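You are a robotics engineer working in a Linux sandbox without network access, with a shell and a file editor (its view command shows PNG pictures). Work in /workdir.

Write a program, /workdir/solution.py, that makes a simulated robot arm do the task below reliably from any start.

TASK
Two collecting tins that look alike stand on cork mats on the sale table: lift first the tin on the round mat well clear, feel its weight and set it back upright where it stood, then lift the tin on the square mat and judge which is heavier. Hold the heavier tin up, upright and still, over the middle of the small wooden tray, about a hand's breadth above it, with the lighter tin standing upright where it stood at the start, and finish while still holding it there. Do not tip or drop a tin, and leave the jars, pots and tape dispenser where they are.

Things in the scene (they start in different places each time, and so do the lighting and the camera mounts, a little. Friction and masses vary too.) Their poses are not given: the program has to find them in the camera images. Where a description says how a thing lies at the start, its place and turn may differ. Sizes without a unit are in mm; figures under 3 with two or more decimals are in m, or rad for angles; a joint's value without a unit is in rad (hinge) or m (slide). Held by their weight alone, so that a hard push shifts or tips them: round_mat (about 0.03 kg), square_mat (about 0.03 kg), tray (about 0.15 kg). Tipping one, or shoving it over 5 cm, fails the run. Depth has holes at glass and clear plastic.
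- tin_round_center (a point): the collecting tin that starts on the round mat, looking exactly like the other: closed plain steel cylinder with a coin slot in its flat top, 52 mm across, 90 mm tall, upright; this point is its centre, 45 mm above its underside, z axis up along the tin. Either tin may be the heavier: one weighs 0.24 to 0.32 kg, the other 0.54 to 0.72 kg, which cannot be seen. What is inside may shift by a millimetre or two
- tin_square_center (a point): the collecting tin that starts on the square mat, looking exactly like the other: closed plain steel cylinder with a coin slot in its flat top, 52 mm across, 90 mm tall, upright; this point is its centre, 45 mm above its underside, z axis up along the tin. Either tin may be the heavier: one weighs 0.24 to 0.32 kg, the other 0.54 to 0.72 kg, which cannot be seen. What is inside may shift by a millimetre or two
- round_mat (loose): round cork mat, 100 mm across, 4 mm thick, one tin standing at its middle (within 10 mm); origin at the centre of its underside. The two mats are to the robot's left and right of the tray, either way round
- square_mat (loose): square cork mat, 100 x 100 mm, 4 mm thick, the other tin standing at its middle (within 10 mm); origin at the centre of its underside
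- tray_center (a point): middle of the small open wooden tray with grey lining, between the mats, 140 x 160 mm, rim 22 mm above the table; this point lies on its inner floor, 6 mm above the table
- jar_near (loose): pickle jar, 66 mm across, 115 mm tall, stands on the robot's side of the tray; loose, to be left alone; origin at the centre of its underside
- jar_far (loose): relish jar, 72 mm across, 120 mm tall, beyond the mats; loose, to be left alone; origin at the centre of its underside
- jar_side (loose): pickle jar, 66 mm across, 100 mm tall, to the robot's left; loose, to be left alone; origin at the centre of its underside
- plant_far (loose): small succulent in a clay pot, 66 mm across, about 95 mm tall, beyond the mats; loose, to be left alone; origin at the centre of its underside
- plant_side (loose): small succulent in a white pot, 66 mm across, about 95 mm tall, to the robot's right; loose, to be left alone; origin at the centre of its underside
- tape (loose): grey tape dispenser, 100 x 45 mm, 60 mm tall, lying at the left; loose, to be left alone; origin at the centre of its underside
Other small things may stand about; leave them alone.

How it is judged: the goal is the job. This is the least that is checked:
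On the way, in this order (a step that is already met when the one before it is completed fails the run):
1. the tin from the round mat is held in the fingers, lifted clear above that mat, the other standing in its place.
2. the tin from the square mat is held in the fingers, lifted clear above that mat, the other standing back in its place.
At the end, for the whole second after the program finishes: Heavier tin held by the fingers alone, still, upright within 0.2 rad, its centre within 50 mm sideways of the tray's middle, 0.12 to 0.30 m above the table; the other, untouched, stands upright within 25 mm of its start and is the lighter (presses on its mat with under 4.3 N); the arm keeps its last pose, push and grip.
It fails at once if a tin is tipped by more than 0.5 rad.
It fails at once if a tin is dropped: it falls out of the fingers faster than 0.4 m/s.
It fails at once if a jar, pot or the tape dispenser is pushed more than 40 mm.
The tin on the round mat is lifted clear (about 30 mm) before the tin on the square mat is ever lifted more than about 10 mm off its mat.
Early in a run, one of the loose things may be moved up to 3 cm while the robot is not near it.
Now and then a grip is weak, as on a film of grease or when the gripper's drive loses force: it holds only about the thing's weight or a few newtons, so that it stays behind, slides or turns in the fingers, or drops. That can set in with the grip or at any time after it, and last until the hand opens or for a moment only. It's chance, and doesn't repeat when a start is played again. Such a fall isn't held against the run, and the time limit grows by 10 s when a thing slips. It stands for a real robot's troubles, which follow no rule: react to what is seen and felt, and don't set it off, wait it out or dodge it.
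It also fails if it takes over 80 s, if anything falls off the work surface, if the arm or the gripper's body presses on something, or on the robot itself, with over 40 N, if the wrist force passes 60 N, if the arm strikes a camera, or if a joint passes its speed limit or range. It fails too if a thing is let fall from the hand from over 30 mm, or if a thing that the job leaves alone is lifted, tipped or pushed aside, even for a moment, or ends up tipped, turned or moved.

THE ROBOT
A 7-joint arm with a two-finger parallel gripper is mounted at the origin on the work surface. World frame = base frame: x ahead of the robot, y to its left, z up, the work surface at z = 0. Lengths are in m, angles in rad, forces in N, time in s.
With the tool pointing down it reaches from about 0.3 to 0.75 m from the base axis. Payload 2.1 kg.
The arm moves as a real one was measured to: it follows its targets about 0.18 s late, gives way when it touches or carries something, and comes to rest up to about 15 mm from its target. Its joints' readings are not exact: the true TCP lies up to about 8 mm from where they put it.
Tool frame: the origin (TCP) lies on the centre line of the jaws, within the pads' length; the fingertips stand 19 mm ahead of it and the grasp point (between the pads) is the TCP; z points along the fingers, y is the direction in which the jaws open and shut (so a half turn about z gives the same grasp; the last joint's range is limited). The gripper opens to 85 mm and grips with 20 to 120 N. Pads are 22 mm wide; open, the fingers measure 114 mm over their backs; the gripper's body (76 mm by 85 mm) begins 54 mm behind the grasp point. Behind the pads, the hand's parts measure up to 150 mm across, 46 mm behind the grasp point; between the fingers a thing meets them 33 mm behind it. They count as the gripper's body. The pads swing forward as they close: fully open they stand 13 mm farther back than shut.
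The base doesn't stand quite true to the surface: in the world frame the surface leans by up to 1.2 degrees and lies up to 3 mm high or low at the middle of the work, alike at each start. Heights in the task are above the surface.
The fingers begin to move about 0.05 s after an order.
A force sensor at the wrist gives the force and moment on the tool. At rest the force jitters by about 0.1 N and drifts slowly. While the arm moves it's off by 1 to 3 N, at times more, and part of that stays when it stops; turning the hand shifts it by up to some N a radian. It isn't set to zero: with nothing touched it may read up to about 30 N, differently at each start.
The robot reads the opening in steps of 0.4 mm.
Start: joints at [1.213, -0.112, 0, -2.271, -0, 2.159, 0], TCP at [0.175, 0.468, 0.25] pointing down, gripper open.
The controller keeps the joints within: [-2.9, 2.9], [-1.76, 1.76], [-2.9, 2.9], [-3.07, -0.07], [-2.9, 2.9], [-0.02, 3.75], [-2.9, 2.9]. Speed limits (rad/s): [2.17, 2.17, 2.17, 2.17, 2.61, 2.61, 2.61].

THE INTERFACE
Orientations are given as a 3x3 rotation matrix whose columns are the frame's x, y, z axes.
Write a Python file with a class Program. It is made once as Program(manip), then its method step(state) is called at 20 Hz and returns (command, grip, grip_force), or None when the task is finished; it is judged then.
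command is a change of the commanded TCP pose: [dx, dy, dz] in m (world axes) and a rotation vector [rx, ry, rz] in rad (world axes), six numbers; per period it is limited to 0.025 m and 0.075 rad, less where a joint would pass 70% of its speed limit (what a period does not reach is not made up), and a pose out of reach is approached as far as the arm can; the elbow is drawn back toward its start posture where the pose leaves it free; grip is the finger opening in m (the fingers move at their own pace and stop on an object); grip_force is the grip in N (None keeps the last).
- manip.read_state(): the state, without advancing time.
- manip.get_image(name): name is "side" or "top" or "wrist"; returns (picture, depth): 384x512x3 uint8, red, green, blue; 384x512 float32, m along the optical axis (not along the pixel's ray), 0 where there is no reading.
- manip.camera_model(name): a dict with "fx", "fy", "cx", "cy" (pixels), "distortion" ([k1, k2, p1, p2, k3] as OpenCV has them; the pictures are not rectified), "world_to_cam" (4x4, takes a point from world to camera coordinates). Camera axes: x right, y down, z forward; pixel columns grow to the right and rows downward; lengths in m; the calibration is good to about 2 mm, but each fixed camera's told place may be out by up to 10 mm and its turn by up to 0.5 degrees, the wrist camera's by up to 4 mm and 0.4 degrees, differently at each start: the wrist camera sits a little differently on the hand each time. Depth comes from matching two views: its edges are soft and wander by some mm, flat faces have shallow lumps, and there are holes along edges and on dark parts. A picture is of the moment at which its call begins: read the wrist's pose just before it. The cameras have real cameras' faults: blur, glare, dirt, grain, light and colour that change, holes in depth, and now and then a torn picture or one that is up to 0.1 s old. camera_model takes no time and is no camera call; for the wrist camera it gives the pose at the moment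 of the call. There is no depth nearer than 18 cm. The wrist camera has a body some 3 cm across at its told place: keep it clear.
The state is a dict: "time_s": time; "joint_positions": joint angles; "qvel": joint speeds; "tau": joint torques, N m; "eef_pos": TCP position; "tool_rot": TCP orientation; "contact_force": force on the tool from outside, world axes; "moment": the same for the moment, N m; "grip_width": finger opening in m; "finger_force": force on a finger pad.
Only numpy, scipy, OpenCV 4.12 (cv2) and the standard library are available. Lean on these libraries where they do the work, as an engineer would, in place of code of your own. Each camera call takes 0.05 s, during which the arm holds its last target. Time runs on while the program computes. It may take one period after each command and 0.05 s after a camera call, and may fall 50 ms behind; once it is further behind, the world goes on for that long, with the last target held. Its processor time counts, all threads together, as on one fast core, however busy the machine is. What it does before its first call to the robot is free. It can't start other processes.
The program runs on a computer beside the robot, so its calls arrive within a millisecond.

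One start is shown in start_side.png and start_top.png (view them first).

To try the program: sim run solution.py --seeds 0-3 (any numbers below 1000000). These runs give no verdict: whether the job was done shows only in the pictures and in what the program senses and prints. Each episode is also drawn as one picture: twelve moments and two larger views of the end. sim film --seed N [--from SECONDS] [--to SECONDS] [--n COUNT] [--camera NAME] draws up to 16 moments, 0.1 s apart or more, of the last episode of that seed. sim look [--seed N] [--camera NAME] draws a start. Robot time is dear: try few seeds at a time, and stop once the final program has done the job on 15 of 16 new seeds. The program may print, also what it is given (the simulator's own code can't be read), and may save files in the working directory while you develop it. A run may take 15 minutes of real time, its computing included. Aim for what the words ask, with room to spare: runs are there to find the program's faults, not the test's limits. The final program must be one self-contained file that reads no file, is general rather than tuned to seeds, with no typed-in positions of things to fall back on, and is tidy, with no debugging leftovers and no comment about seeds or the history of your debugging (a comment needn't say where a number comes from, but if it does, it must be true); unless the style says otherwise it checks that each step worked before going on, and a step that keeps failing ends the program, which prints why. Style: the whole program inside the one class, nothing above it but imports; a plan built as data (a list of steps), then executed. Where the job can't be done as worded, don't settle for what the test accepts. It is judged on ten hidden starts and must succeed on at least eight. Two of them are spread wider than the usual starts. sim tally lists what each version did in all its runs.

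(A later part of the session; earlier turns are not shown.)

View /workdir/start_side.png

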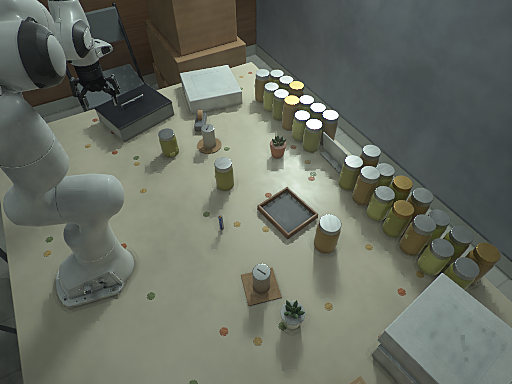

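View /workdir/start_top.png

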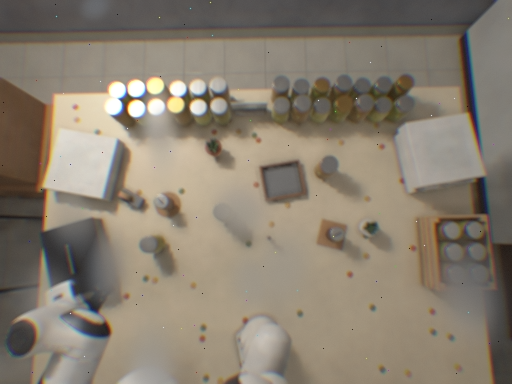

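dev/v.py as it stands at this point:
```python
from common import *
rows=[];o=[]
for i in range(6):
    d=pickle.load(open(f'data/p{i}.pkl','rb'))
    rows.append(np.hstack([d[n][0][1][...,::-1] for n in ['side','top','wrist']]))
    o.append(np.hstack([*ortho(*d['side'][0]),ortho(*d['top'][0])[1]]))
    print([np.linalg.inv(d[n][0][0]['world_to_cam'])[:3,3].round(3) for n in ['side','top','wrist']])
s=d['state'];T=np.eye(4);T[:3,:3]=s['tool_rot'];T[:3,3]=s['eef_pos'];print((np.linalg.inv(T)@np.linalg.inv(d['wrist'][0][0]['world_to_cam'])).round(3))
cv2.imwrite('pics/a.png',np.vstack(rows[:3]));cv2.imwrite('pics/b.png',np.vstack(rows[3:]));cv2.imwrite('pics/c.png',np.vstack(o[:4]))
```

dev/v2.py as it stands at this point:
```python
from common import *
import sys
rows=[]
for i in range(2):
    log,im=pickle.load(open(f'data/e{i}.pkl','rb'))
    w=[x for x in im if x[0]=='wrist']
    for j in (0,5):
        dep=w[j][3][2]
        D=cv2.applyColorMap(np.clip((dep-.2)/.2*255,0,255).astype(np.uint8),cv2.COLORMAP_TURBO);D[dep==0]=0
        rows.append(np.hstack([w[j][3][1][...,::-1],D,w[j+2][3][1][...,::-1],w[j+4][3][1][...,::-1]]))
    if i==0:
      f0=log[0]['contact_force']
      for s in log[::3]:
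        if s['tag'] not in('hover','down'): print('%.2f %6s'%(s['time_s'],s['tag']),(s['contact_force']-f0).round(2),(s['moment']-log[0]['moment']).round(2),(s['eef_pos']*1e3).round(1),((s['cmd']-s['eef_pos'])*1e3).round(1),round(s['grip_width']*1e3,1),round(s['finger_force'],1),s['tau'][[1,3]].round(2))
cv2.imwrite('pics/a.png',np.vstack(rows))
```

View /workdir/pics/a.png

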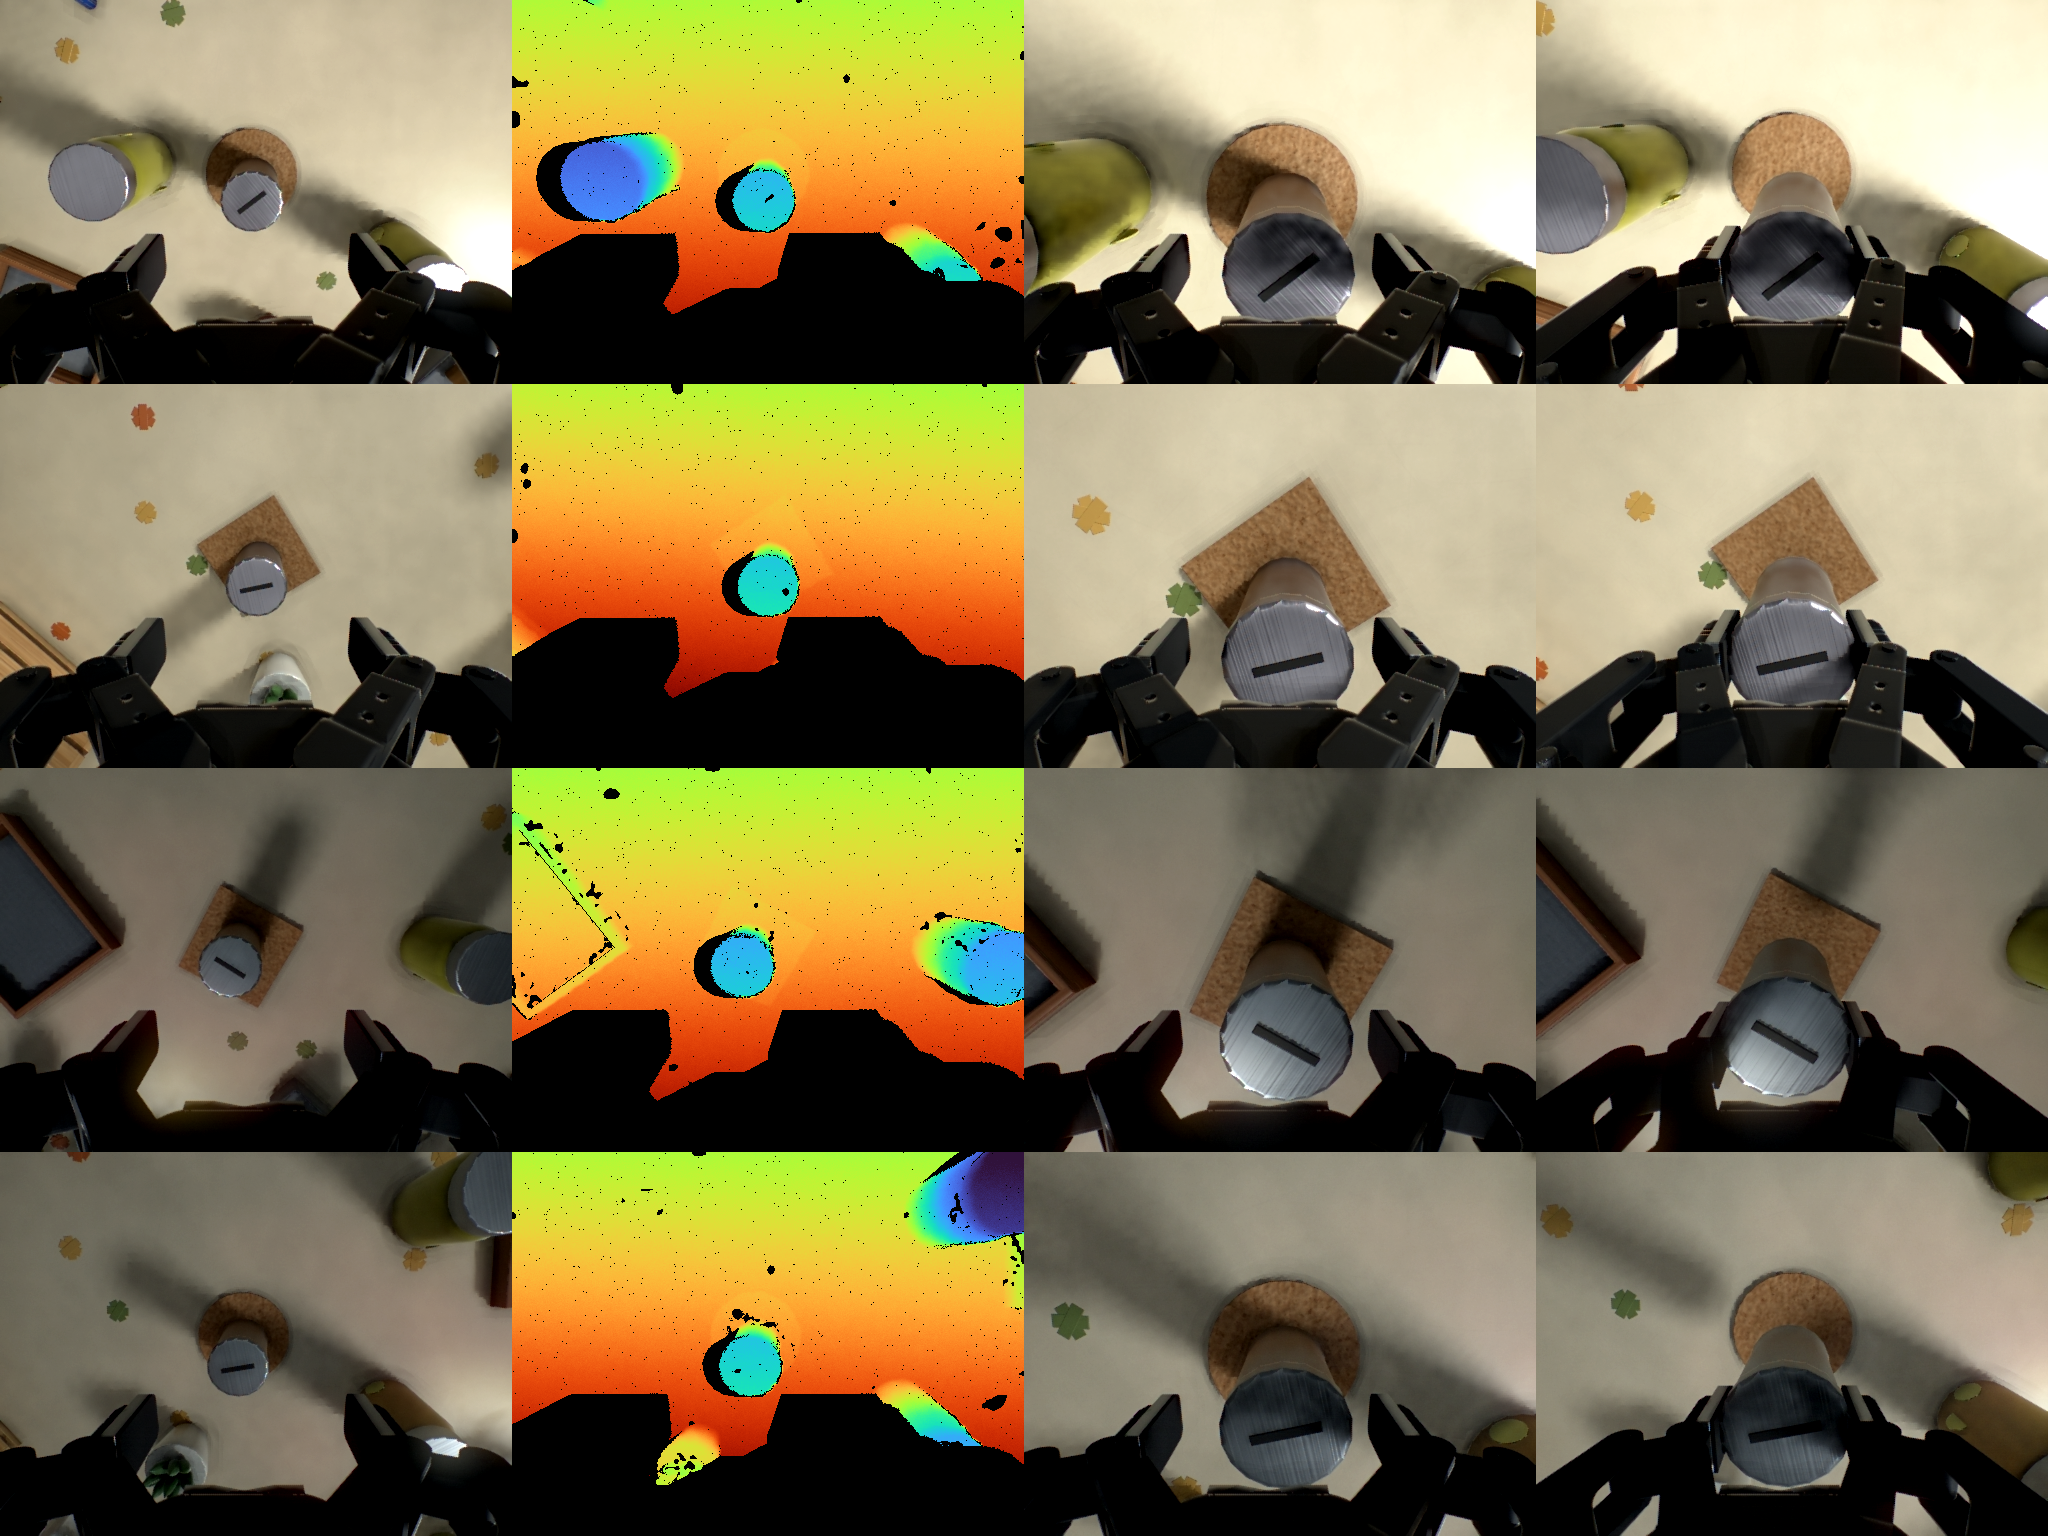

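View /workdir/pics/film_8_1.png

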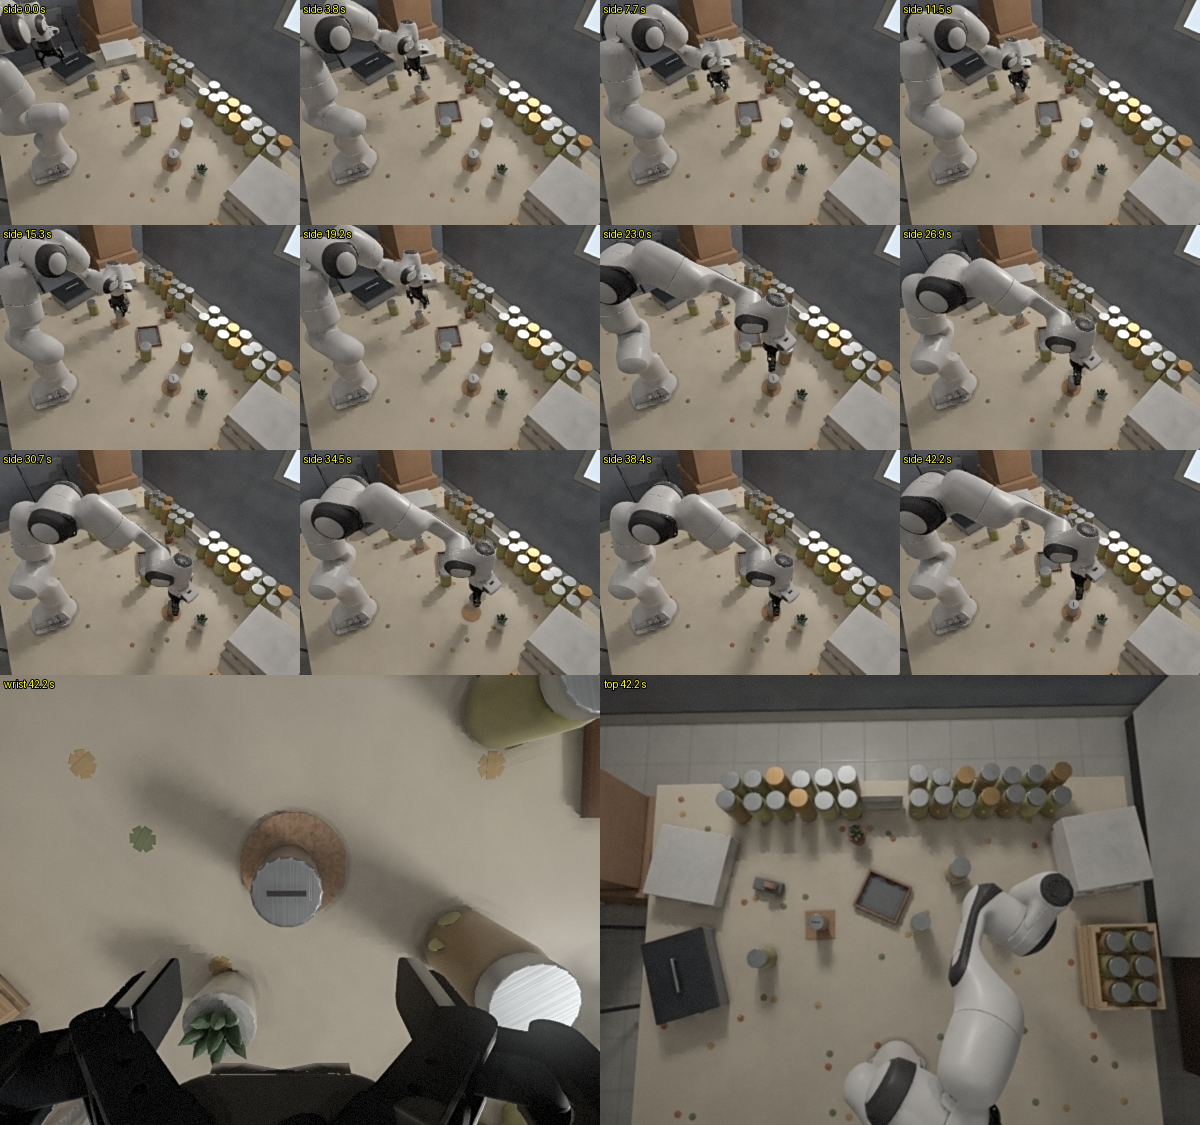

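```bash
cd /workdir; cat > solution.py <<'E'
import cv2
import numpy as np
from scipy import ndimage
from scipy.spatial.transform import Rotation


class Program:
    """Weighs two look-alike tins by hand and holds the heavier one over the tray.

    Each step of the plan is a generator that yields one command per period and
    raises RuntimeError when its own check fails. The fixed cameras say where to
    look; everything the hand touches is measured with the wrist camera.
    """

    # (step, tin it acts on, steps to run before it is tried again)
    PLAN = [
        ("find_tins", None, []),
        ("lift_and_weigh", "round", []),
        ("put_back", "round", ["lift_and_weigh"]),
        ("find_tray", None, []),
        ("lift_and_weigh", "square", []),
        ("judge", None, ["weigh_again"]),
        ("put_back", "lighter", ["lift_and_weigh"]),
        ("lift_and_weigh", "heavier", []),
        ("present", "heavier", ["lift_and_weigh"]),
    ]
    MAX_TRIES = 4

    PERIOD = 0.05
    LAG_PERIODS = 4
    OPEN = 0.085
    GRIP_FORCE = 70.0
    HAND_HALF_SIZE = (0.040, 0.075)  # across and along the jaws' travel

    TIN_RADIUS = 0.026
    TIN_HEIGHT = 0.090
    MAT_HEIGHT = 0.004
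    MAT_HALF = 0.050
    TRAY_HALF = (0.070, 0.080)
    TRAY_RIM = 0.022

    VIEW_Z = 0.31        # TCP height for a wide wrist view
    HOVER = 0.125        # TCP above a tin's top for the close view
    GRASP_DEPTH = 0.020  # TCP below a tin's top when gripping
    LIFT = 0.055         # gap under a tin while it is weighed
    CARRY = 0.150        # gap under a carried tin, enough to pass over the jars
    HAND_BREADTH = 0.090

    def __init__(self, manip):
        self.manip = manip
        self.state = manip.read_state()
        rot = self.state["tool_rot"]
        self.goal = np.array(self.state["eef_pos"], float)
        self.yaw = np.arctan2(rot[1, 0], rot[0, 0])
        self.trail = [self.goal] * self.LAG_PERIODS
        self.grip = self.OPEN
        self.rays = {name: self.pixel_rays(name) for name in ("top", "side", "wrist")}
        self.tins = {}
        self.held = None
        self.tray = None
        self.overview = []
        self.runner = self.execute(self.PLAN)

    # ------------------------------------------------------------- execution

    def step(self, state):
        self.state = state
        command = next(self.runner, None)
        return None if command is None else (command, self.grip, self.GRIP_FORCE)

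    def say(self, text):
        print(f"[{self.state['time_s']:5.1f} s] {text}")

    def execute(self, plan):
        queue, failures = list(plan), {}
        while queue:
            name, role, repairs = entry = queue.pop(0)
            label = f"{name}({role or ''})"
            try:
                yield from getattr(self, name)(*([self.tins[role]] if role else []))
            except RuntimeError as trouble:
                failures[label] = failures.get(label, 0) + 1
                self.say(f"{label} failed: {trouble}")
                if failures[label] >= self.MAX_TRIES:
                    self.say(f"giving up: {label} failed {self.MAX_TRIES} times")
                    return
                queue = [(repair, role, []) for repair in repairs] + [entry] + queue
        self.say("done: holding the heavier tin over the tray")

    # ----------------------------------------------------------------- steps

    def find_tins(self):
        """Look at the likeliest places until two tins on mats have been seen."""
        self.overview = [self.capture(name) for name in ("top", "side")]
        guesses = []
        for view, doubt in zip(self.overview, (0.0, 2.0)):
            for blob in self.tall_blobs(view):
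                if self.in_reach(blob["top"]):
                    misfit = abs(blob["height"] - 0.093) / 0.003 + abs(blob["width"] - 0.05) / 0.006
                    guesses.append((misfit + doubt, blob["top"]))
        guesses = [top for _, top in sorted(guesses, key=lambda guess: guess[0])]
        guesses[:2] = sorted(guesses[:2], key=lambda top: self.apart(top, self.goal))

        found, visited = [], []
        for guess in guesses:
            if len(found) == 2 or len(visited) == 5:
                break
            if any(self.apart(guess, place) < 0.06 for place in visited + [t["top"] for t in found]):
                continue
            visited.append(guess)
            for attempt in range(2):
                view = yield from self.look_down_on(guess, attempt)
                top = self.tin_near(view, guess, 0.07)
                squareness = None if top is None else self.mat_squareness(view, top)
                if squareness is not None:
                    found.append({"top": top, "squareness": squareness, "home": None, "weight": None})
                    break
        if len(found) < 2:
            raise RuntimeError(f"saw {len(found)} of the two tins")
        found.sort(key=lambda tin: tin["squareness"])
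        if found[1]["squareness"] - found[0]["squareness"] < 0.4:
            raise RuntimeError("cannot tell the round mat from the square one")
        for name, tin in zip(("round", "square"), found):
            self.tins[name] = dict(tin, name=name)
            self.say(f"{name} mat: tin at {tin['top'].round(3)}, squareness {tin['squareness']:.2f}")

    def find_tray(self):
        ends = np.array([self.tins[name]["top"][:2] for name in ("round", "square")])
        middle = ends.mean(axis=0)
        half = np.array([0.35, max(abs(ends[0, 1] - ends[1, 1]) / 2 - 0.03, 0.05)])
        guesses = [self.fit_tray(view, middle, half, 0.004)[1] for view in self.overview]
        for attempt, guess in enumerate(guesses):
            view = yield from self.look_down_on(guess, attempt)
            score, centre = self.fit_tray(view, guess[:2], np.array([0.08, 0.08]), 0.002)
            if score > 0.3:
                self.tray = centre
                self.say(f"tray at {centre.round(3)}, fit {score:.2f}")
                return
        self.overview = [self.capture(name) for name in ("top", "side")]
        raise RuntimeError("the wrist camera does not see the tray")

    def lift_and_weigh(self, tin):
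        if self.held is tin:
            return
        yield from self.grasp(tin)
        try:
            yield from self.move(tin["grasp"] + [0, 0, self.LIFT], speed=0.08, watch=self.check_grip)
            yield from self.settle(0.006, watch=self.check_grip)
            weight = tin["tare"] - (yield from self.rest_force(0.5))
            self.check_grip()
            if weight < 1.2:
                raise RuntimeError(f"only {weight:.1f} N hangs in the fingers")
            self.check_seat(0.005)
        except RuntimeError:
            yield from self.set_down(tin["grasp"])
            raise
        tin["weight"] = weight
        self.say(f"the {tin['name']} mat's tin weighs {weight:.2f} N")

    def put_back(self, tin):
        if self.held is tin:
            if self.apart(self.goal, tin["home"]) > 0.04:
                yield from self.carry(tin, tin["home"])
            yield from self.set_down(tin["home"] - [0, 0, self.GRASP_DEPTH])
            yield from self.locate(tin)
        offset = self.apart(tin["top"], tin["home"])
        if offset > 0.012:
            raise RuntimeError(f"the tin stands {offset * 1000:.0f} mm from its place")
        self.say(f"the {tin['name']} mat's tin stands {offset * 1000:.0f} mm from its place")

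    def judge(self):
        lighter, heavier = sorted((self.tins["round"], self.tins["square"]), key=lambda t: t["weight"])
        if heavier["weight"] - lighter["weight"] < 1.2:
            raise RuntimeError("the two weights are too close to trust")
        self.tins.update(lighter=lighter, heavier=heavier)
        self.say(f"the {heavier['name']} mat's tin is the heavier")
        yield from ()

    def weigh_again(self):
        for down, up in (("square", "round"), ("round", "square")):
            yield from self.put_back(self.tins[down])
            yield from self.lift_and_weigh(self.tins[up])

    def present(self, tin):
        if self.held is not tin:
            raise RuntimeError("the tin is not in the hand")
        below_tcp = self.TIN_HEIGHT - self.GRASP_DEPTH
        try:
            yield from self.carry(tin, self.tray)
            target = self.tray + [0, 0, self.TRAY_RIM + self.HAND_BREADTH + below_tcp]
            yield from self.move(target, speed=0.08, watch=self.check_grip)
            yield from self.settle(0.005, watch=self.check_grip)
            load = tin["tare"] - (yield from self.rest_force(0.5))
            self.check_grip()
            self.check_seat(0.008)
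        except RuntimeError:
            yield from self.set_down(self.tray + [0, 0, below_tcp])
            raise
        miss = self.apart(self.state["eef_pos"], self.tray)
        if miss > 0.025:
            raise RuntimeError(f"the hand stops {miss * 1000:.0f} mm from the tray's middle")
        self.say(f"{load:.1f} N held {miss * 1000:.0f} mm from the tray's middle")

    # -------------------------------------------------------------- handling

    def grasp(self, tin):
        if self.held is not None:
            yield from self.put_back(self.held)
        for attempt in range(3):
            view = yield from self.look_down_on(tin["top"], attempt)
            top = self.tin_near(view, tin["top"], 0.06 + 0.05 * attempt)
            if top is not None:
                break
        else:
            raise RuntimeError("no upright tin to be seen where it was left")
        tin["top"] = top
        yield from self.move(top + [0, 0, self.HOVER], self.free_yaw(view, top), speed=0.25)
        yield from self.locate(tin)
        top = tin["top"]
        if tin["home"] is None:
            tin["home"] = top

        free = self.force()

        def check_free():
            if abs(self.force() - free) > 10:
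                raise RuntimeError("the hand touched something on the way down")

        try:
            yield from self.move(top + [0, 0, 0.025], speed=0.16, watch=check_free)
            yield from self.settle(0.004, watch=check_free)
            yield from self.move(top - [0, 0, self.GRASP_DEPTH], speed=0.08, watch=check_free)
            yield from self.settle(0.002, watch=check_free)
            tin["tare"] = yield from self.rest_force(0.3)
            yield from self.set_fingers(0.0)
            if abs(self.state["grip_width"] - 2 * self.TIN_RADIUS) > 0.005:
                raise RuntimeError(f"the fingers closed to {self.state['grip_width'] * 1000:.0f} mm")
        except RuntimeError:
            yield from self.release()
            raise
        self.held = tin
        tin["grasp"] = self.goal.copy()
        tin["seat"] = self.tin_in_hand()

    def locate(self, tin):
        """Measure a standing tin from just above it; two pictures must agree."""
        yield from self.settle(0.008)
        last = None
        for attempt in range(6):
            if attempt in (2, 4):  # a different view moves any glare off the tin
                side = self.tool_rot()[:, 1] * 0.03 * (attempt - 3)
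                yield from self.move(tin["top"] + side + [0, 0, self.HOVER + 0.03])
                yield from self.settle(0.008)
            yield from self.wait(0.1)
            top = self.tin_near(self.capture("wrist"), tin["top"], 0.07)
            if top is not None and last is not None and np.linalg.norm(top - last) < 0.003:
                tin["top"] = (top + last) / 2
                return
            last = top
        raise RuntimeError("no upright tin to be seen under the hand")

    def carry(self, tin, place):
        floor = max(self.tray[2] if self.tray is not None else -1, tin["home"][2] - self.TIN_HEIGHT)
        height = floor + self.CARRY + self.TIN_HEIGHT - self.GRASP_DEPTH
        yaw = self.yaw + self.azimuth(place) - self.azimuth(self.goal)
        yield from self.move([*self.goal[:2], height], speed=0.15, watch=self.check_grip)
        yield from self.move([*place[:2], height], yaw, speed=0.22, watch=self.check_grip)

    def set_down(self, lowest):
        """Lower the held tin until it stands, let go and rise. `lowest` is the
        TCP's place with the tin standing, had it not slid in the fingers."""
        tin = self.held
        pressed = lambda: self.force() - tin["tare"] > 1.5
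        if self.gripping() and self.apart(self.goal, lowest) > 0.002:
            yield from self.move([*lowest[:2], self.goal[2]], speed=0.1)
        while self.gripping():
            gap = self.state["eef_pos"][2] - lowest[2]
            if gap < -0.008 or self.goal[2] < lowest[2] - 0.025:
                break
            if pressed():
                yield from self.go(self.goal + [0, 0, 0.003])
                if (yield from self.rest_force(0.15)) - tin["tare"] > -0.8:
                    break
            speed = np.clip(1.5 * (gap - 0.005), 0.025, 0.08)
            yield from self.go(self.goal - [0, 0, speed * self.PERIOD], trim=(1, 1, 0))
        tin["top"] = np.array([*self.state["eef_pos"][:2], tin["top"][2]])
        self.held = None
        yield from self.release(tin["top"][2] + self.HOVER)

    def release(self, height=None):
        yield from self.set_fingers(self.OPEN)
        height = self.goal[2] + self.HOVER if height is None else max(height, self.goal[2])
        yield from self.move([*self.goal[:2], height], speed=0.18)

    def set_fingers(self, opening):
        self.grip = opening
        yield from self.wait(0.3)
        for _ in range(30):
            before = self.state["grip_width"]
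            yield from self.wait(0.1)
            if abs(self.state["grip_width"] - before) < 0.0006:
                return

    def gripping(self):
        return self.state["grip_width"] > 2 * self.TIN_RADIUS - 0.008

    def check_grip(self):
        if not self.gripping():
            raise RuntimeError("the tin slipped out of the fingers")

    def check_seat(self, tolerance):
        """Compare the tin's top with where it sat in the hand when gripped."""
        for _ in range(2):
            shift = np.linalg.norm(self.tin_in_hand() - self.held["seat"])
            if shift <= tolerance:
                return
        raise RuntimeError(f"the tin slid {shift * 1000:.0f} mm in the fingers")

    def force(self):
        return self.state["contact_force"][2]

    def rest_force(self, seconds):
        yield from self.wait(0.2)
        samples = []
        for _ in range(round(seconds / self.PERIOD)):
            yield from self.go(self.goal)
            samples.append(self.force())
        return np.median(samples)

    # ---------------------------------------------------------------- motion

    @staticmethod
    def apart(a, b):
        return np.hypot(a[0] - b[0], a[1] - b[1])

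    @staticmethod
    def azimuth(point):
        return np.arctan2(point[1], point[0])

    @staticmethod
    def in_reach(point):
        return point[0] > 0.15 and 0.25 < np.hypot(point[0], point[1]) < 0.8

    def tool_rot(self):
        c, s = np.cos(self.yaw), np.sin(self.yaw)
        return np.array([[c, s, 0], [s, -c, 0], [0, 0, -1]])

    def go(self, goal, yaw=None, trim=(0, 0, 0)):
        """One period toward `goal`; on the `trim` axes the arm's own error is worked off too."""
        yaw = self.yaw if yaw is None else yaw
        error = np.clip(self.trail[0] - self.state["eef_pos"], -0.02, 0.02)
        command = np.r_[goal - self.goal + 0.13 * error * trim, 0, 0, yaw - self.yaw]
        self.goal, self.yaw = goal, yaw
        self.trail = self.trail[1:] + [goal]
        yield command

    def wait(self, seconds):
        for _ in range(round(seconds / self.PERIOD)):
            yield from self.go(self.goal)

    def move(self, target, yaw=None, speed=0.4, watch=None):
        """Smooth straight move with the tool pointing down; `speed` is its peak."""
        start, start_yaw = self.goal, self.yaw
        travel = np.asarray(target) - start
        turn = 0.0 if yaw is None else yaw - start_yaw
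        seconds = max(np.pi / 2 * np.linalg.norm(travel) / speed, np.pi / 2 * abs(turn) / 1.3, 0.4)
        trim = (1, 1, 0) if self.apart(target, start) < 0.02 else (0, 0, 0)
        for phase in np.linspace(0, np.pi, int(seconds / self.PERIOD) + 2)[1:]:
            share = (1 - np.cos(phase)) / 2
            yield from self.go(start + share * travel, start_yaw + share * turn, trim)
            if watch:
                watch()

    def settle(self, tolerance, watch=None):
        """Trim the arm onto its goal and let it come to rest."""
        for count in range(40):
            error = np.linalg.norm(self.goal - self.state["eef_pos"])
            if count >= 3 and error < tolerance and np.abs(self.state["qvel"]).max() < 0.03:
                return
            if count >= 3 and error > 0.6 * tolerance:
                command = next(self.go(self.goal, trim=(1, 1, 1)))
                twist = Rotation.from_matrix(self.tool_rot() @ self.state["tool_rot"].T).as_rotvec()
                command[3:] = 0.1 * (twist - np.clip(twist, -0.02, 0.02))
                yield command
            else:
                yield from self.go(self.goal)
            if watch:
                watch()

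    def look_down_on(self, point, attempt=0):
        """Take a wide wrist view of `point`; later attempts look from one side."""
        if self.goal[2] < 0.19:
            yield from self.move([*self.goal[:2], 0.21], speed=0.18)
        angle = self.azimuth(point) + (0.0, 0.13, -0.13)[attempt]
        radius = np.clip(np.hypot(*point[:2]) + 0.03, 0.35, 0.69)
        yield from self.move([radius * np.cos(angle), radius * np.sin(angle), self.VIEW_Z], angle)
        yield from self.settle(0.02)
        return self.capture("wrist")

    def free_yaw(self, view, top):
        """The turn of the hand that keeps it farthest from the tin's neighbours."""
        clouds = [v["points"][v["height"] > 0.04][::3, :2] - top[:2] for v in (view, self.overview[0])]
        near = np.vstack([cloud[(np.hypot(*cloud.T) > least) & (np.hypot(*cloud.T) < 0.15)]
                          for cloud, least in zip(clouds, (0.042, 0.075))] + [[1.0, 1.0]])

        def merit(turn):
            yaw = self.azimuth(top) + turn
            local = near @ [[np.cos(yaw), -np.sin(yaw)], [np.sin(yaw), np.cos(yaw)]]
            gaps = np.sort(np.hypot(*np.maximum(np.abs(local) - self.HAND_HALF_SIZE, 0).T)
                           + np.minimum((np.abs(local) - self.HAND_HALF_SIZE).max(axis=1), 0))
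            return min(gaps[min(5, len(gaps) - 1)], 0.035) - 0.003 * abs(turn)

        return self.azimuth(top) + max(np.radians(np.arange(-90, 91, 10)), key=merit)

    # ------------------------------------------------------------ perception

    @staticmethod
    def intrinsics(model):
        return np.array([[model["fx"], 0, model["cx"]], [0, model["fy"], model["cy"]], [0, 0, 1]])

    def pixel_rays(self, name):
        model = self.manip.camera_model(name)
        pixels = np.mgrid[:512, :384].T.reshape(-1, 1, 2).astype(np.float32)
        flat = cv2.undistortPoints(pixels, self.intrinsics(model), np.asarray(model["distortion"]))
        return np.dstack([flat.reshape(384, 512, 2), np.ones((384, 512), np.float32)])

    def picture(self, name):
        model = self.manip.camera_model(name)
        colour, depth = self.manip.get_image(name)
        return {"model": model, "colour": colour, "depth": depth}

    def capture(self, name):
        """A picture with each pixel's world point and height above the table (NaN in holes)."""
        view = self.picture(name)
        pose = np.linalg.inv(view["model"]["world_to_cam"])
        depth = np.where(view["depth"] > 0, view["depth"], np.nan)
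        points = (self.rays[name] * depth[..., None]) @ pose[:3, :3].T + pose[:3, 3]
        low = points[::4, ::4].reshape(-1, 3)
        low = low[(np.abs(low[:, 2]) < 0.04) & (low[:, 0] > 0.1) & (np.hypot(*low[:, :2].T) < 0.85)]
        if len(low) < 200:
            raise RuntimeError(f"the {name} camera does not see the table")
        basis = np.c_[low[:, :2], np.ones(len(low))]
        keep = np.ones(len(low), bool)
        for _ in range(5):
            plane = np.linalg.lstsq(basis[keep], low[keep, 2], rcond=None)[0]
            residual = np.abs(basis @ plane - low[:, 2])
            keep = residual <= 2.5 * np.median(residual)
        height = points[..., 2] - points[..., :2] @ plane[:2] - plane[2]
        return dict(view, points=points, height=height, plane=plane, eye=pose[:3, 3])

    @staticmethod
    def on_table(view, xy, height=0.0):
        xy = np.asarray(xy)
        return np.concatenate([xy, (xy @ view["plane"][:2] + view["plane"][2] + height)[..., None]], -1)

    def sample(self, view, image, points):
        """Values of `image` where the world `points` (rows x columns x 3) appear in it."""
        model = view["model"]
        local = points @ model["world_to_cam"][:3, :3].T + model["world_to_cam"][:3, 3]
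        x, y = local[..., 0] / local[..., 2], local[..., 1] / local[..., 2]
        k1, k2, p1, p2, k3 = model["distortion"]
        r2 = x * x + y * y
        gain = 1 + r2 * (k1 + r2 * (k2 + r2 * k3))
        u = model["fx"] * (x * gain + 2 * p1 * x * y + p2 * (r2 + 2 * x * x)) + model["cx"]
        v = model["fy"] * (y * gain + 2 * p2 * x * y + p1 * (r2 + 2 * y * y)) + model["cy"]
        return cv2.remap(image.astype(np.float32), u.astype(np.float32), v.astype(np.float32), cv2.INTER_LINEAR)

    @staticmethod
    def grid(half_x, half_y, cell):
        """Offsets of a regular grid centred on zero, x along the rows."""
        nx, ny = int(half_x / cell), int(half_y / cell)
        return np.moveaxis(np.mgrid[-nx:nx + 1, -ny:ny + 1], 0, -1) * cell

    def tall_blobs(self, view):
        """Things about as tall as a tin: middle, height and width of each one's top."""
        tall = (view["height"] > 0.075) & (view["height"] < 0.16) & (np.abs(view["points"]).max(-1) < 0.9)
        xy, heights = view["points"][tall][:, :2], view["height"][tall]
        cells = tuple(((xy + 0.9) / 0.005).astype(int).T)
        taken = np.zeros((361, 361), bool)
        taken[cells] = True
        labels = ndimage.label(ndimage.binary_dilation(taken))[0][cells]
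        blobs = []
        for label in np.flatnonzero(np.bincount(labels) >= 25):
            own = labels == label
            own &= heights > np.percentile(heights[own], 80) - 0.008
            centre, radius = cv2.minEnclosingCircle(xy[own].astype(np.float32))
            height = np.median(heights[own])
            blobs.append({"top": self.on_table(view, centre, height), "height": height, "width": 2 * radius})
        return blobs

    def best_rim(self, view, centres):
        """Of the candidate `centres`, the one whose level circle best follows an edge in the picture."""
        angles = np.linspace(0, 2 * np.pi, 48, endpoint=False)
        ring = np.c_[np.cos(angles), np.sin(angles), 0 * angles]
        image = cv2.GaussianBlur(np.log(view["colour"].astype(np.float32) + 12), (0, 0), 0.8)
        inner, outer = (self.sample(view, image, centres[:, None] + ring * (self.TIN_RADIUS + side))
                        for side in (-0.001, 0.001))
        scores = np.minimum(np.abs(inner - outer).mean(axis=2), 0.3).mean(axis=1)
        return centres[scores.argmax()]

    def tin_near(self, view, guess, reach):
        """Middle of the top of the upright tin nearest `guess` in a wrist view, or None."""
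        tins = [blob for blob in self.tall_blobs(view)
                if 0.084 < blob["height"] < 0.102 and 0.044 < blob["width"] < 0.060
                and self.apart(blob["top"], guess) < reach]
        if not tins:
            return None
        top = min(tins, key=lambda blob: self.apart(blob["top"], guess))["top"]
        shifts = self.grid(0.005, 0.005, 0.0005).reshape(-1, 2)
        return self.best_rim(view, top + np.c_[shifts, 0 * shifts[:, 0]])

    def tin_in_hand(self):
        """Middle of the held tin's top in the tool frame; it is too near for depth."""
        state = self.manip.read_state()
        view = self.picture("wrist")
        rot, origin = state["tool_rot"], state["eef_pos"]
        local = np.mgrid[-0.010:0.0101:0.001, -0.005:0.0051:0.0025, -0.032:0.0181:0.0015].reshape(3, -1).T
        return (self.best_rim(view, local @ rot.T + origin) - origin) @ rot

    def mat_squareness(self, view, top):
        """About +1 for a square mat under the tin, -1 for a round one, None for no mat."""
        cell = 0.002
        offsets = self.grid(0.09, 0.09, cell)
        ground = self.on_table(view, top[:2] + offsets, self.MAT_HEIGHT)
        colour = self.sample(view, cv2.GaussianBlur(view["colour"], (0, 0), 1), ground)
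        seen = (colour.max(axis=2) > 12) & ~(self.sample(view, view["height"], ground) > 0.012)
        for share in np.linspace(0, 1, 8) * self.TIN_HEIGHT / (view["eye"][2] - ground[..., 2].mean()):
            sight = ground + share * (view["eye"] - ground)
            seen &= np.linalg.norm(sight[..., :2] - top[:2], axis=2) > self.TIN_RADIUS + 0.003
        redness = np.log((colour[..., 0] + 4) / (colour[..., 1:].mean(axis=2) + 4))
        radius = np.linalg.norm(offsets, axis=2)
        on_mat, off_mat = seen & (radius < 0.042), seen & (radius > 0.078)
        if min(on_mat.sum(), off_mat.sum()) < 50:
            return None
        cork, table = np.median(redness[on_mat]), np.median(redness[off_mat])
        if cork - table < 0.08:
            return None
        vote = (np.clip((2 * redness - cork - table) / (0.5 * (cork - table)), -1, 1) * seen).astype(np.float32)

        patch = self.grid(0.074, 0.074, cell)
        fit = lambda shape: cv2.matchTemplate(vote, shape.astype(np.float32), cv2.TM_CCORR).max()
        round_fit = fit(np.linalg.norm(patch, axis=2) < self.MAT_HALF)
        square_fit = max(fit(np.abs(self.turned(patch, angle)).max(axis=2) < self.MAT_HALF)
                         for angle in np.radians(np.arange(0, 90, 5)))
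        return (square_fit - round_fit) * cell ** 2 / ((4 - np.pi) * self.MAT_HALF ** 2)

    @staticmethod
    def turned(offsets, angle):
        return offsets @ [[np.cos(angle), -np.sin(angle)], [np.sin(angle), np.cos(angle)]]

    def fit_tray(self, view, middle, half, cell):
        """Match the tray's raised rim to the heights within `half` of `middle`.
        Returns the fit (1 is perfect) and the point of the table under the tray's middle."""
        patch = self.grid(0.125, 0.125, cell)
        xy = middle + self.grid(half[0] + 0.125, half[1] + 0.125, cell)
        height = self.sample(view, view["height"], self.on_table(view, xy, self.TRAY_RIM - 0.002))
        relief = np.where(height < 0.032, np.clip(height / self.TRAY_RIM, 0, 1), 0).astype(np.float32)
        best = (-np.inf, None)
        for angle in np.radians(np.arange(0, 180, 6)):
            outside = (np.abs(self.turned(patch, angle)) - self.TRAY_HALF).max(axis=2)
            rim, around, floor = (outside > -0.008) & (outside < 0), (outside > 0.008) & (outside < 0.018), outside < -0.018
            shape = rim / rim.sum() - 0.8 * around / around.sum() - 0.2 * floor / floor.sum()
            _, score, _, (column, row) = cv2.minMaxLoc(cv2.matchTemplate(relief, shape.astype(np.float32), cv2.TM_CCORR))
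            if score > best[0]:
                best = (score, xy[row + len(patch) // 2, column + len(patch) // 2])
        return best[0], self.on_table(view, best[1])
E
cat > dev/offline.py <<'E'
import sys; sys.path.insert(0,'/workdir')
import pickle, numpy as np, time, cv2
from solution import Program
class Fake:
    def __init__(s,st,cams): s.st=st; s.c=cams
    def read_state(s): return s.st
    def camera_model(s,n): return s.c[n][0]
    def get_image(s,n): return s.c[n][1:]
if __name__=='__main__':
  for i in range(6):
    d=pickle.load(open(f'data/p{i}.pkl','rb'));m=Fake(d['state'],{n:d[n][0] for n in('top','side','wrist')});p=Program(m)
    for n in('top','side'):
        t=time.time();v=p.capture(n);b=[(round(abs(x['height']-.093)/.003+abs(x['width']-.05)/.006,1),x['top'][:2].round(2).tolist(),round(x['height'],3),round(x['width'],3)) for x in p.tall_blobs(v) if p.in_reach(x['top'])]
        print(i,n,[tuple(map(str,x)) for x in sorted(b)[:4]],round(time.time()-t,3));t=time.time()
        print('    tray',p.fit_tray(v,np.array([.45,0]),np.array([.35,.22]),.004),round(time.time()-t,3))
  for i in range(2):
    log,im=pickle.load(open(f'data/e{i}.pkl','rb'))
    for n,tag,st,r in im:
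        if n!='wrist':continue
        m.c['wrist']=r;m.st=st;t=time.time()
        if tag=='hover':
            v=p.capture('wrist');print([(x['top'].round(4),round(x['height'],4),round(x['width'],4)) for x in p.tall_blobs(v)])
            top=p.tin_near(v,st['eef_pos'],.07);print(top,p.mat_squareness(v,top),time.time()-t)
        elif tag!='down': print(tag,p.tin_in_hand().round(4),time.time()-t)
E
python3 dev/offline.py
```

```text
0 top [('0.9', '[0.52, -0.17]', '0.095', '0.048'), ('1.3', '[0.47, 0.27]', '0.091', '0.045'), ('3.5', '[0.44, 0.48]', '0.098', '0.06'), ('5.3', '[0.62, 0.19]', '0.079', '0.047')] 0.133
    tray (0.49114781618118286, array([0.546   , 0.064   , 0.002732])) 0.051
0 side [('0.9', '[0.51, -0.18]', '0.091', '0.051'), ('1.8', '[0.45, 0.27]', '0.088', '0.051'), ('3.2', '[0.43, 0.47]', '0.099', '0.058'), ('6.3', '[0.45, -0.45]', '0.078', '0.043')] 0.053
    tray (0.47174960374832153, array([ 0.534     ,  0.064     , -0.00384115])) 0.043
1 top [('0.7', '[0.37, 0.22]', '0.092', '0.048'), ('2.1', '[0.52, -0.24]', '0.091', '0.042'), ('2.8', '[0.48, 0.35]', '0.1', '0.052'), ('7.6', '[0.68, 0.11]', '0.077', '0.037')] 0.1
    tray (0.4539729356765747, array([0.498     , 0.088     , 0.00528712])) 0.042
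1 side [('0.9', '[0.52, -0.23]', '0.094', '0.046'), ('2.6', '[0.47, 0.35]', '0.088', '0.045'), ('4.1', '[0.35, 0.22]', '0.082', '0.052'), ('6.3', '[0.46, -0.47]', '0.078', '0.043')] 0.073
    tray (0.3826572000980377, array([0.498     , 0.092     , 0.00399648])) 0.042
2 top [('0.4', '[0.46, -0.3]', '0.092', '0.05'), ('1.7', '[0.45, 0.26]', '0.091', '0.044'), ('2.5', '[0.34, 0.44]', '0.098', '0.055'), ('5.8', '[0.53, -0.42]', '0.078', '0.045')] 0.152
    tray (0.49387145042419434, array([ 0.518     ,  0.06      , -0.00700397])) 0.045
2 side [('0.4', '[0.45, 0.25]', '0.093', '0.052'), ('0.6', '[0.47, -0.32]', '0.092', '0.049'), ('5.0', '[0.35, 0.43]', '0.096', '0.074'), ('5.9', '[0.54, -0.44]', '0.078', '0.044')] 0.107
    tray (0.33707645535469055, array([ 0.526     ,  0.04      , -0.01001496])) 0.043
3 top [('1.3', '[0.49, 0.24]', '0.09', '0.047'), ('1.9', '[0.38, -0.27]', '0.094', '0.039'), ('3.4', '[0.51, 0.35]', '0.099', '0.058'), ('6.8', '[0.51, -0.4]', '0.077', '0.042')] 0.126
    tray (0.515883207321167, array([0.55      , 0.068     , 0.00678794])) 0.043
3 side [('0.2', '[0.39, -0.26]', '0.093', '0.051'), ('2.2', '[0.5, 0.24]', '0.09', '0.043'), ('4.2', '[0.51, 0.36]', '0.098', '0.066'), ('6.2', '[0.52, -0.39]', '0.077', '0.044')] 0.054
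    tray (0.4734823405742645, array([ 0.554     ,  0.072     , -0.00508828])) 0.043
4 top [('1.7', '[0.48, -0.36]', '0.09', '0.046'), ('1.8', '[0.43, 0.17]', '0.089', '0.047'), ('3.8', '[0.45, 0.32]', '0.1', '0.059'), ('6.7', '[0.68, 0.29]', '0.078', '0.04')] 0.121
    tray (0.4718252420425415, array([6.82000000e-01, 4.00000000e-03, 5.83694854e-06])) 0.035
4 side [('0.9', '[0.48, -0.36]', '0.094', '0.047'), ('1.3', '[0.42, 0.16]', '0.089', '0.051'), ('3.7', '[0.44, 0.32]', '0.098', '0.063'), ('6.5', '[0.38, -0.41]', '0.077', '0.043')] 0.106
    tray (0.3634011149406433, array([0.678     , 0.        , 0.00850122])) 0.035
5 top [('0.8', '[0.47, 0.18]', '0.093', '0.046'), ('1.6', '[0.4, -0.36]', '0.089', '0.048'), ('3.3', '[0.48, 0.35]', '0.099', '0.058'), ('7.9', '[0.49, 0.06]', '0.114', '0.055')] 0.101
    tray (0.5184186100959778, array([ 0.702     ,  0.02      , -0.00645382])) 0.034
5 side [('0.3', '[0.4, -0.36]', '0.092', '0.05'), ('1.4', '[0.48, 0.35]', '0.091', '0.054'), ('5.5', '[0.4, -0.64]', '0.109', '0.051'), ('6.0', '[0.21, 0.58]', '0.076', '0.053')] 0.086
    tray (0.32679474353790283, array([ 0.702     ,  0.024     , -0.00312378])) 0.038
[(array([0.4771, 0.1745, 0.0954]), np.float64(0.0924), 0.0535), (array([0.4735, 0.3476, 0.1023]), np.float64(0.099), 0.0521), (array([0.5019, 0.0564, 0.1178]), np.float64(0.1144), 0.0618)]
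[0.47612594 0.17451152 0.09536577] -0.56023216 0.20043635368347168
open [-0.002  -0.0025 -0.0125] 0.041751861572265625
close [ 0.003   0.0025 -0.0065] 0.041498661041259766
held [-0.002 -0.    -0.011] 0.04012727737426758
[(array([ 0.407 , -0.3688,  0.0898]), np.float64(0.0925), 0.0537)]
[ 0.4070369  -0.36775349  0.08984107] 0.49629253 0.18844962120056152
open [ 0.003  -0.0025 -0.0065] 0.04541373252868652
close [ 0.001  -0.     -0.0095] 0.04561161994934082
held [ 0.002  0.    -0.008] 0.04564666748046875
[(array([0.3568, 0.4227, 0.1023]), np.float64(0.0999), 0.0641), (array([0.4643, 0.2434, 0.098 ]), np.float64(0.093), 0.0531)]
[0.46428582 0.24344811 0.09799304] 0.60670954 0.2116260528564453
open [-0.001  -0.0025 -0.014 ] 0.04496645927429199
close [-0.005   0.0025 -0.017 ] 0.04537510871887207
held [-0.004   0.0025 -0.0155] 0.04453158378601074
[(array([ 0.448 , -0.1062,  0.1131]), np.float64(0.1149), 0.0579), (array([ 0.468 , -0.3249,  0.0934]), np.float64(0.0929), 0.0546), (array([ 0.5279, -0.4492,  0.0811]), np.float64(0.0784), 0.0517), (array([ 0.6014, -0.2134,  0.1194]), np.float64(0.1174), 0.045)]
[ 0.46695118 -0.32544622  0.09340557] -0.5875139 0.21821141242980957
open [-0.001  -0.0025 -0.0155] 0.0455174446105957
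close [-0.002   0.0025 -0.0155] 0.04527616500854492
held [-0.003   0.0025 -0.017 ] 0.04795384407043457
```

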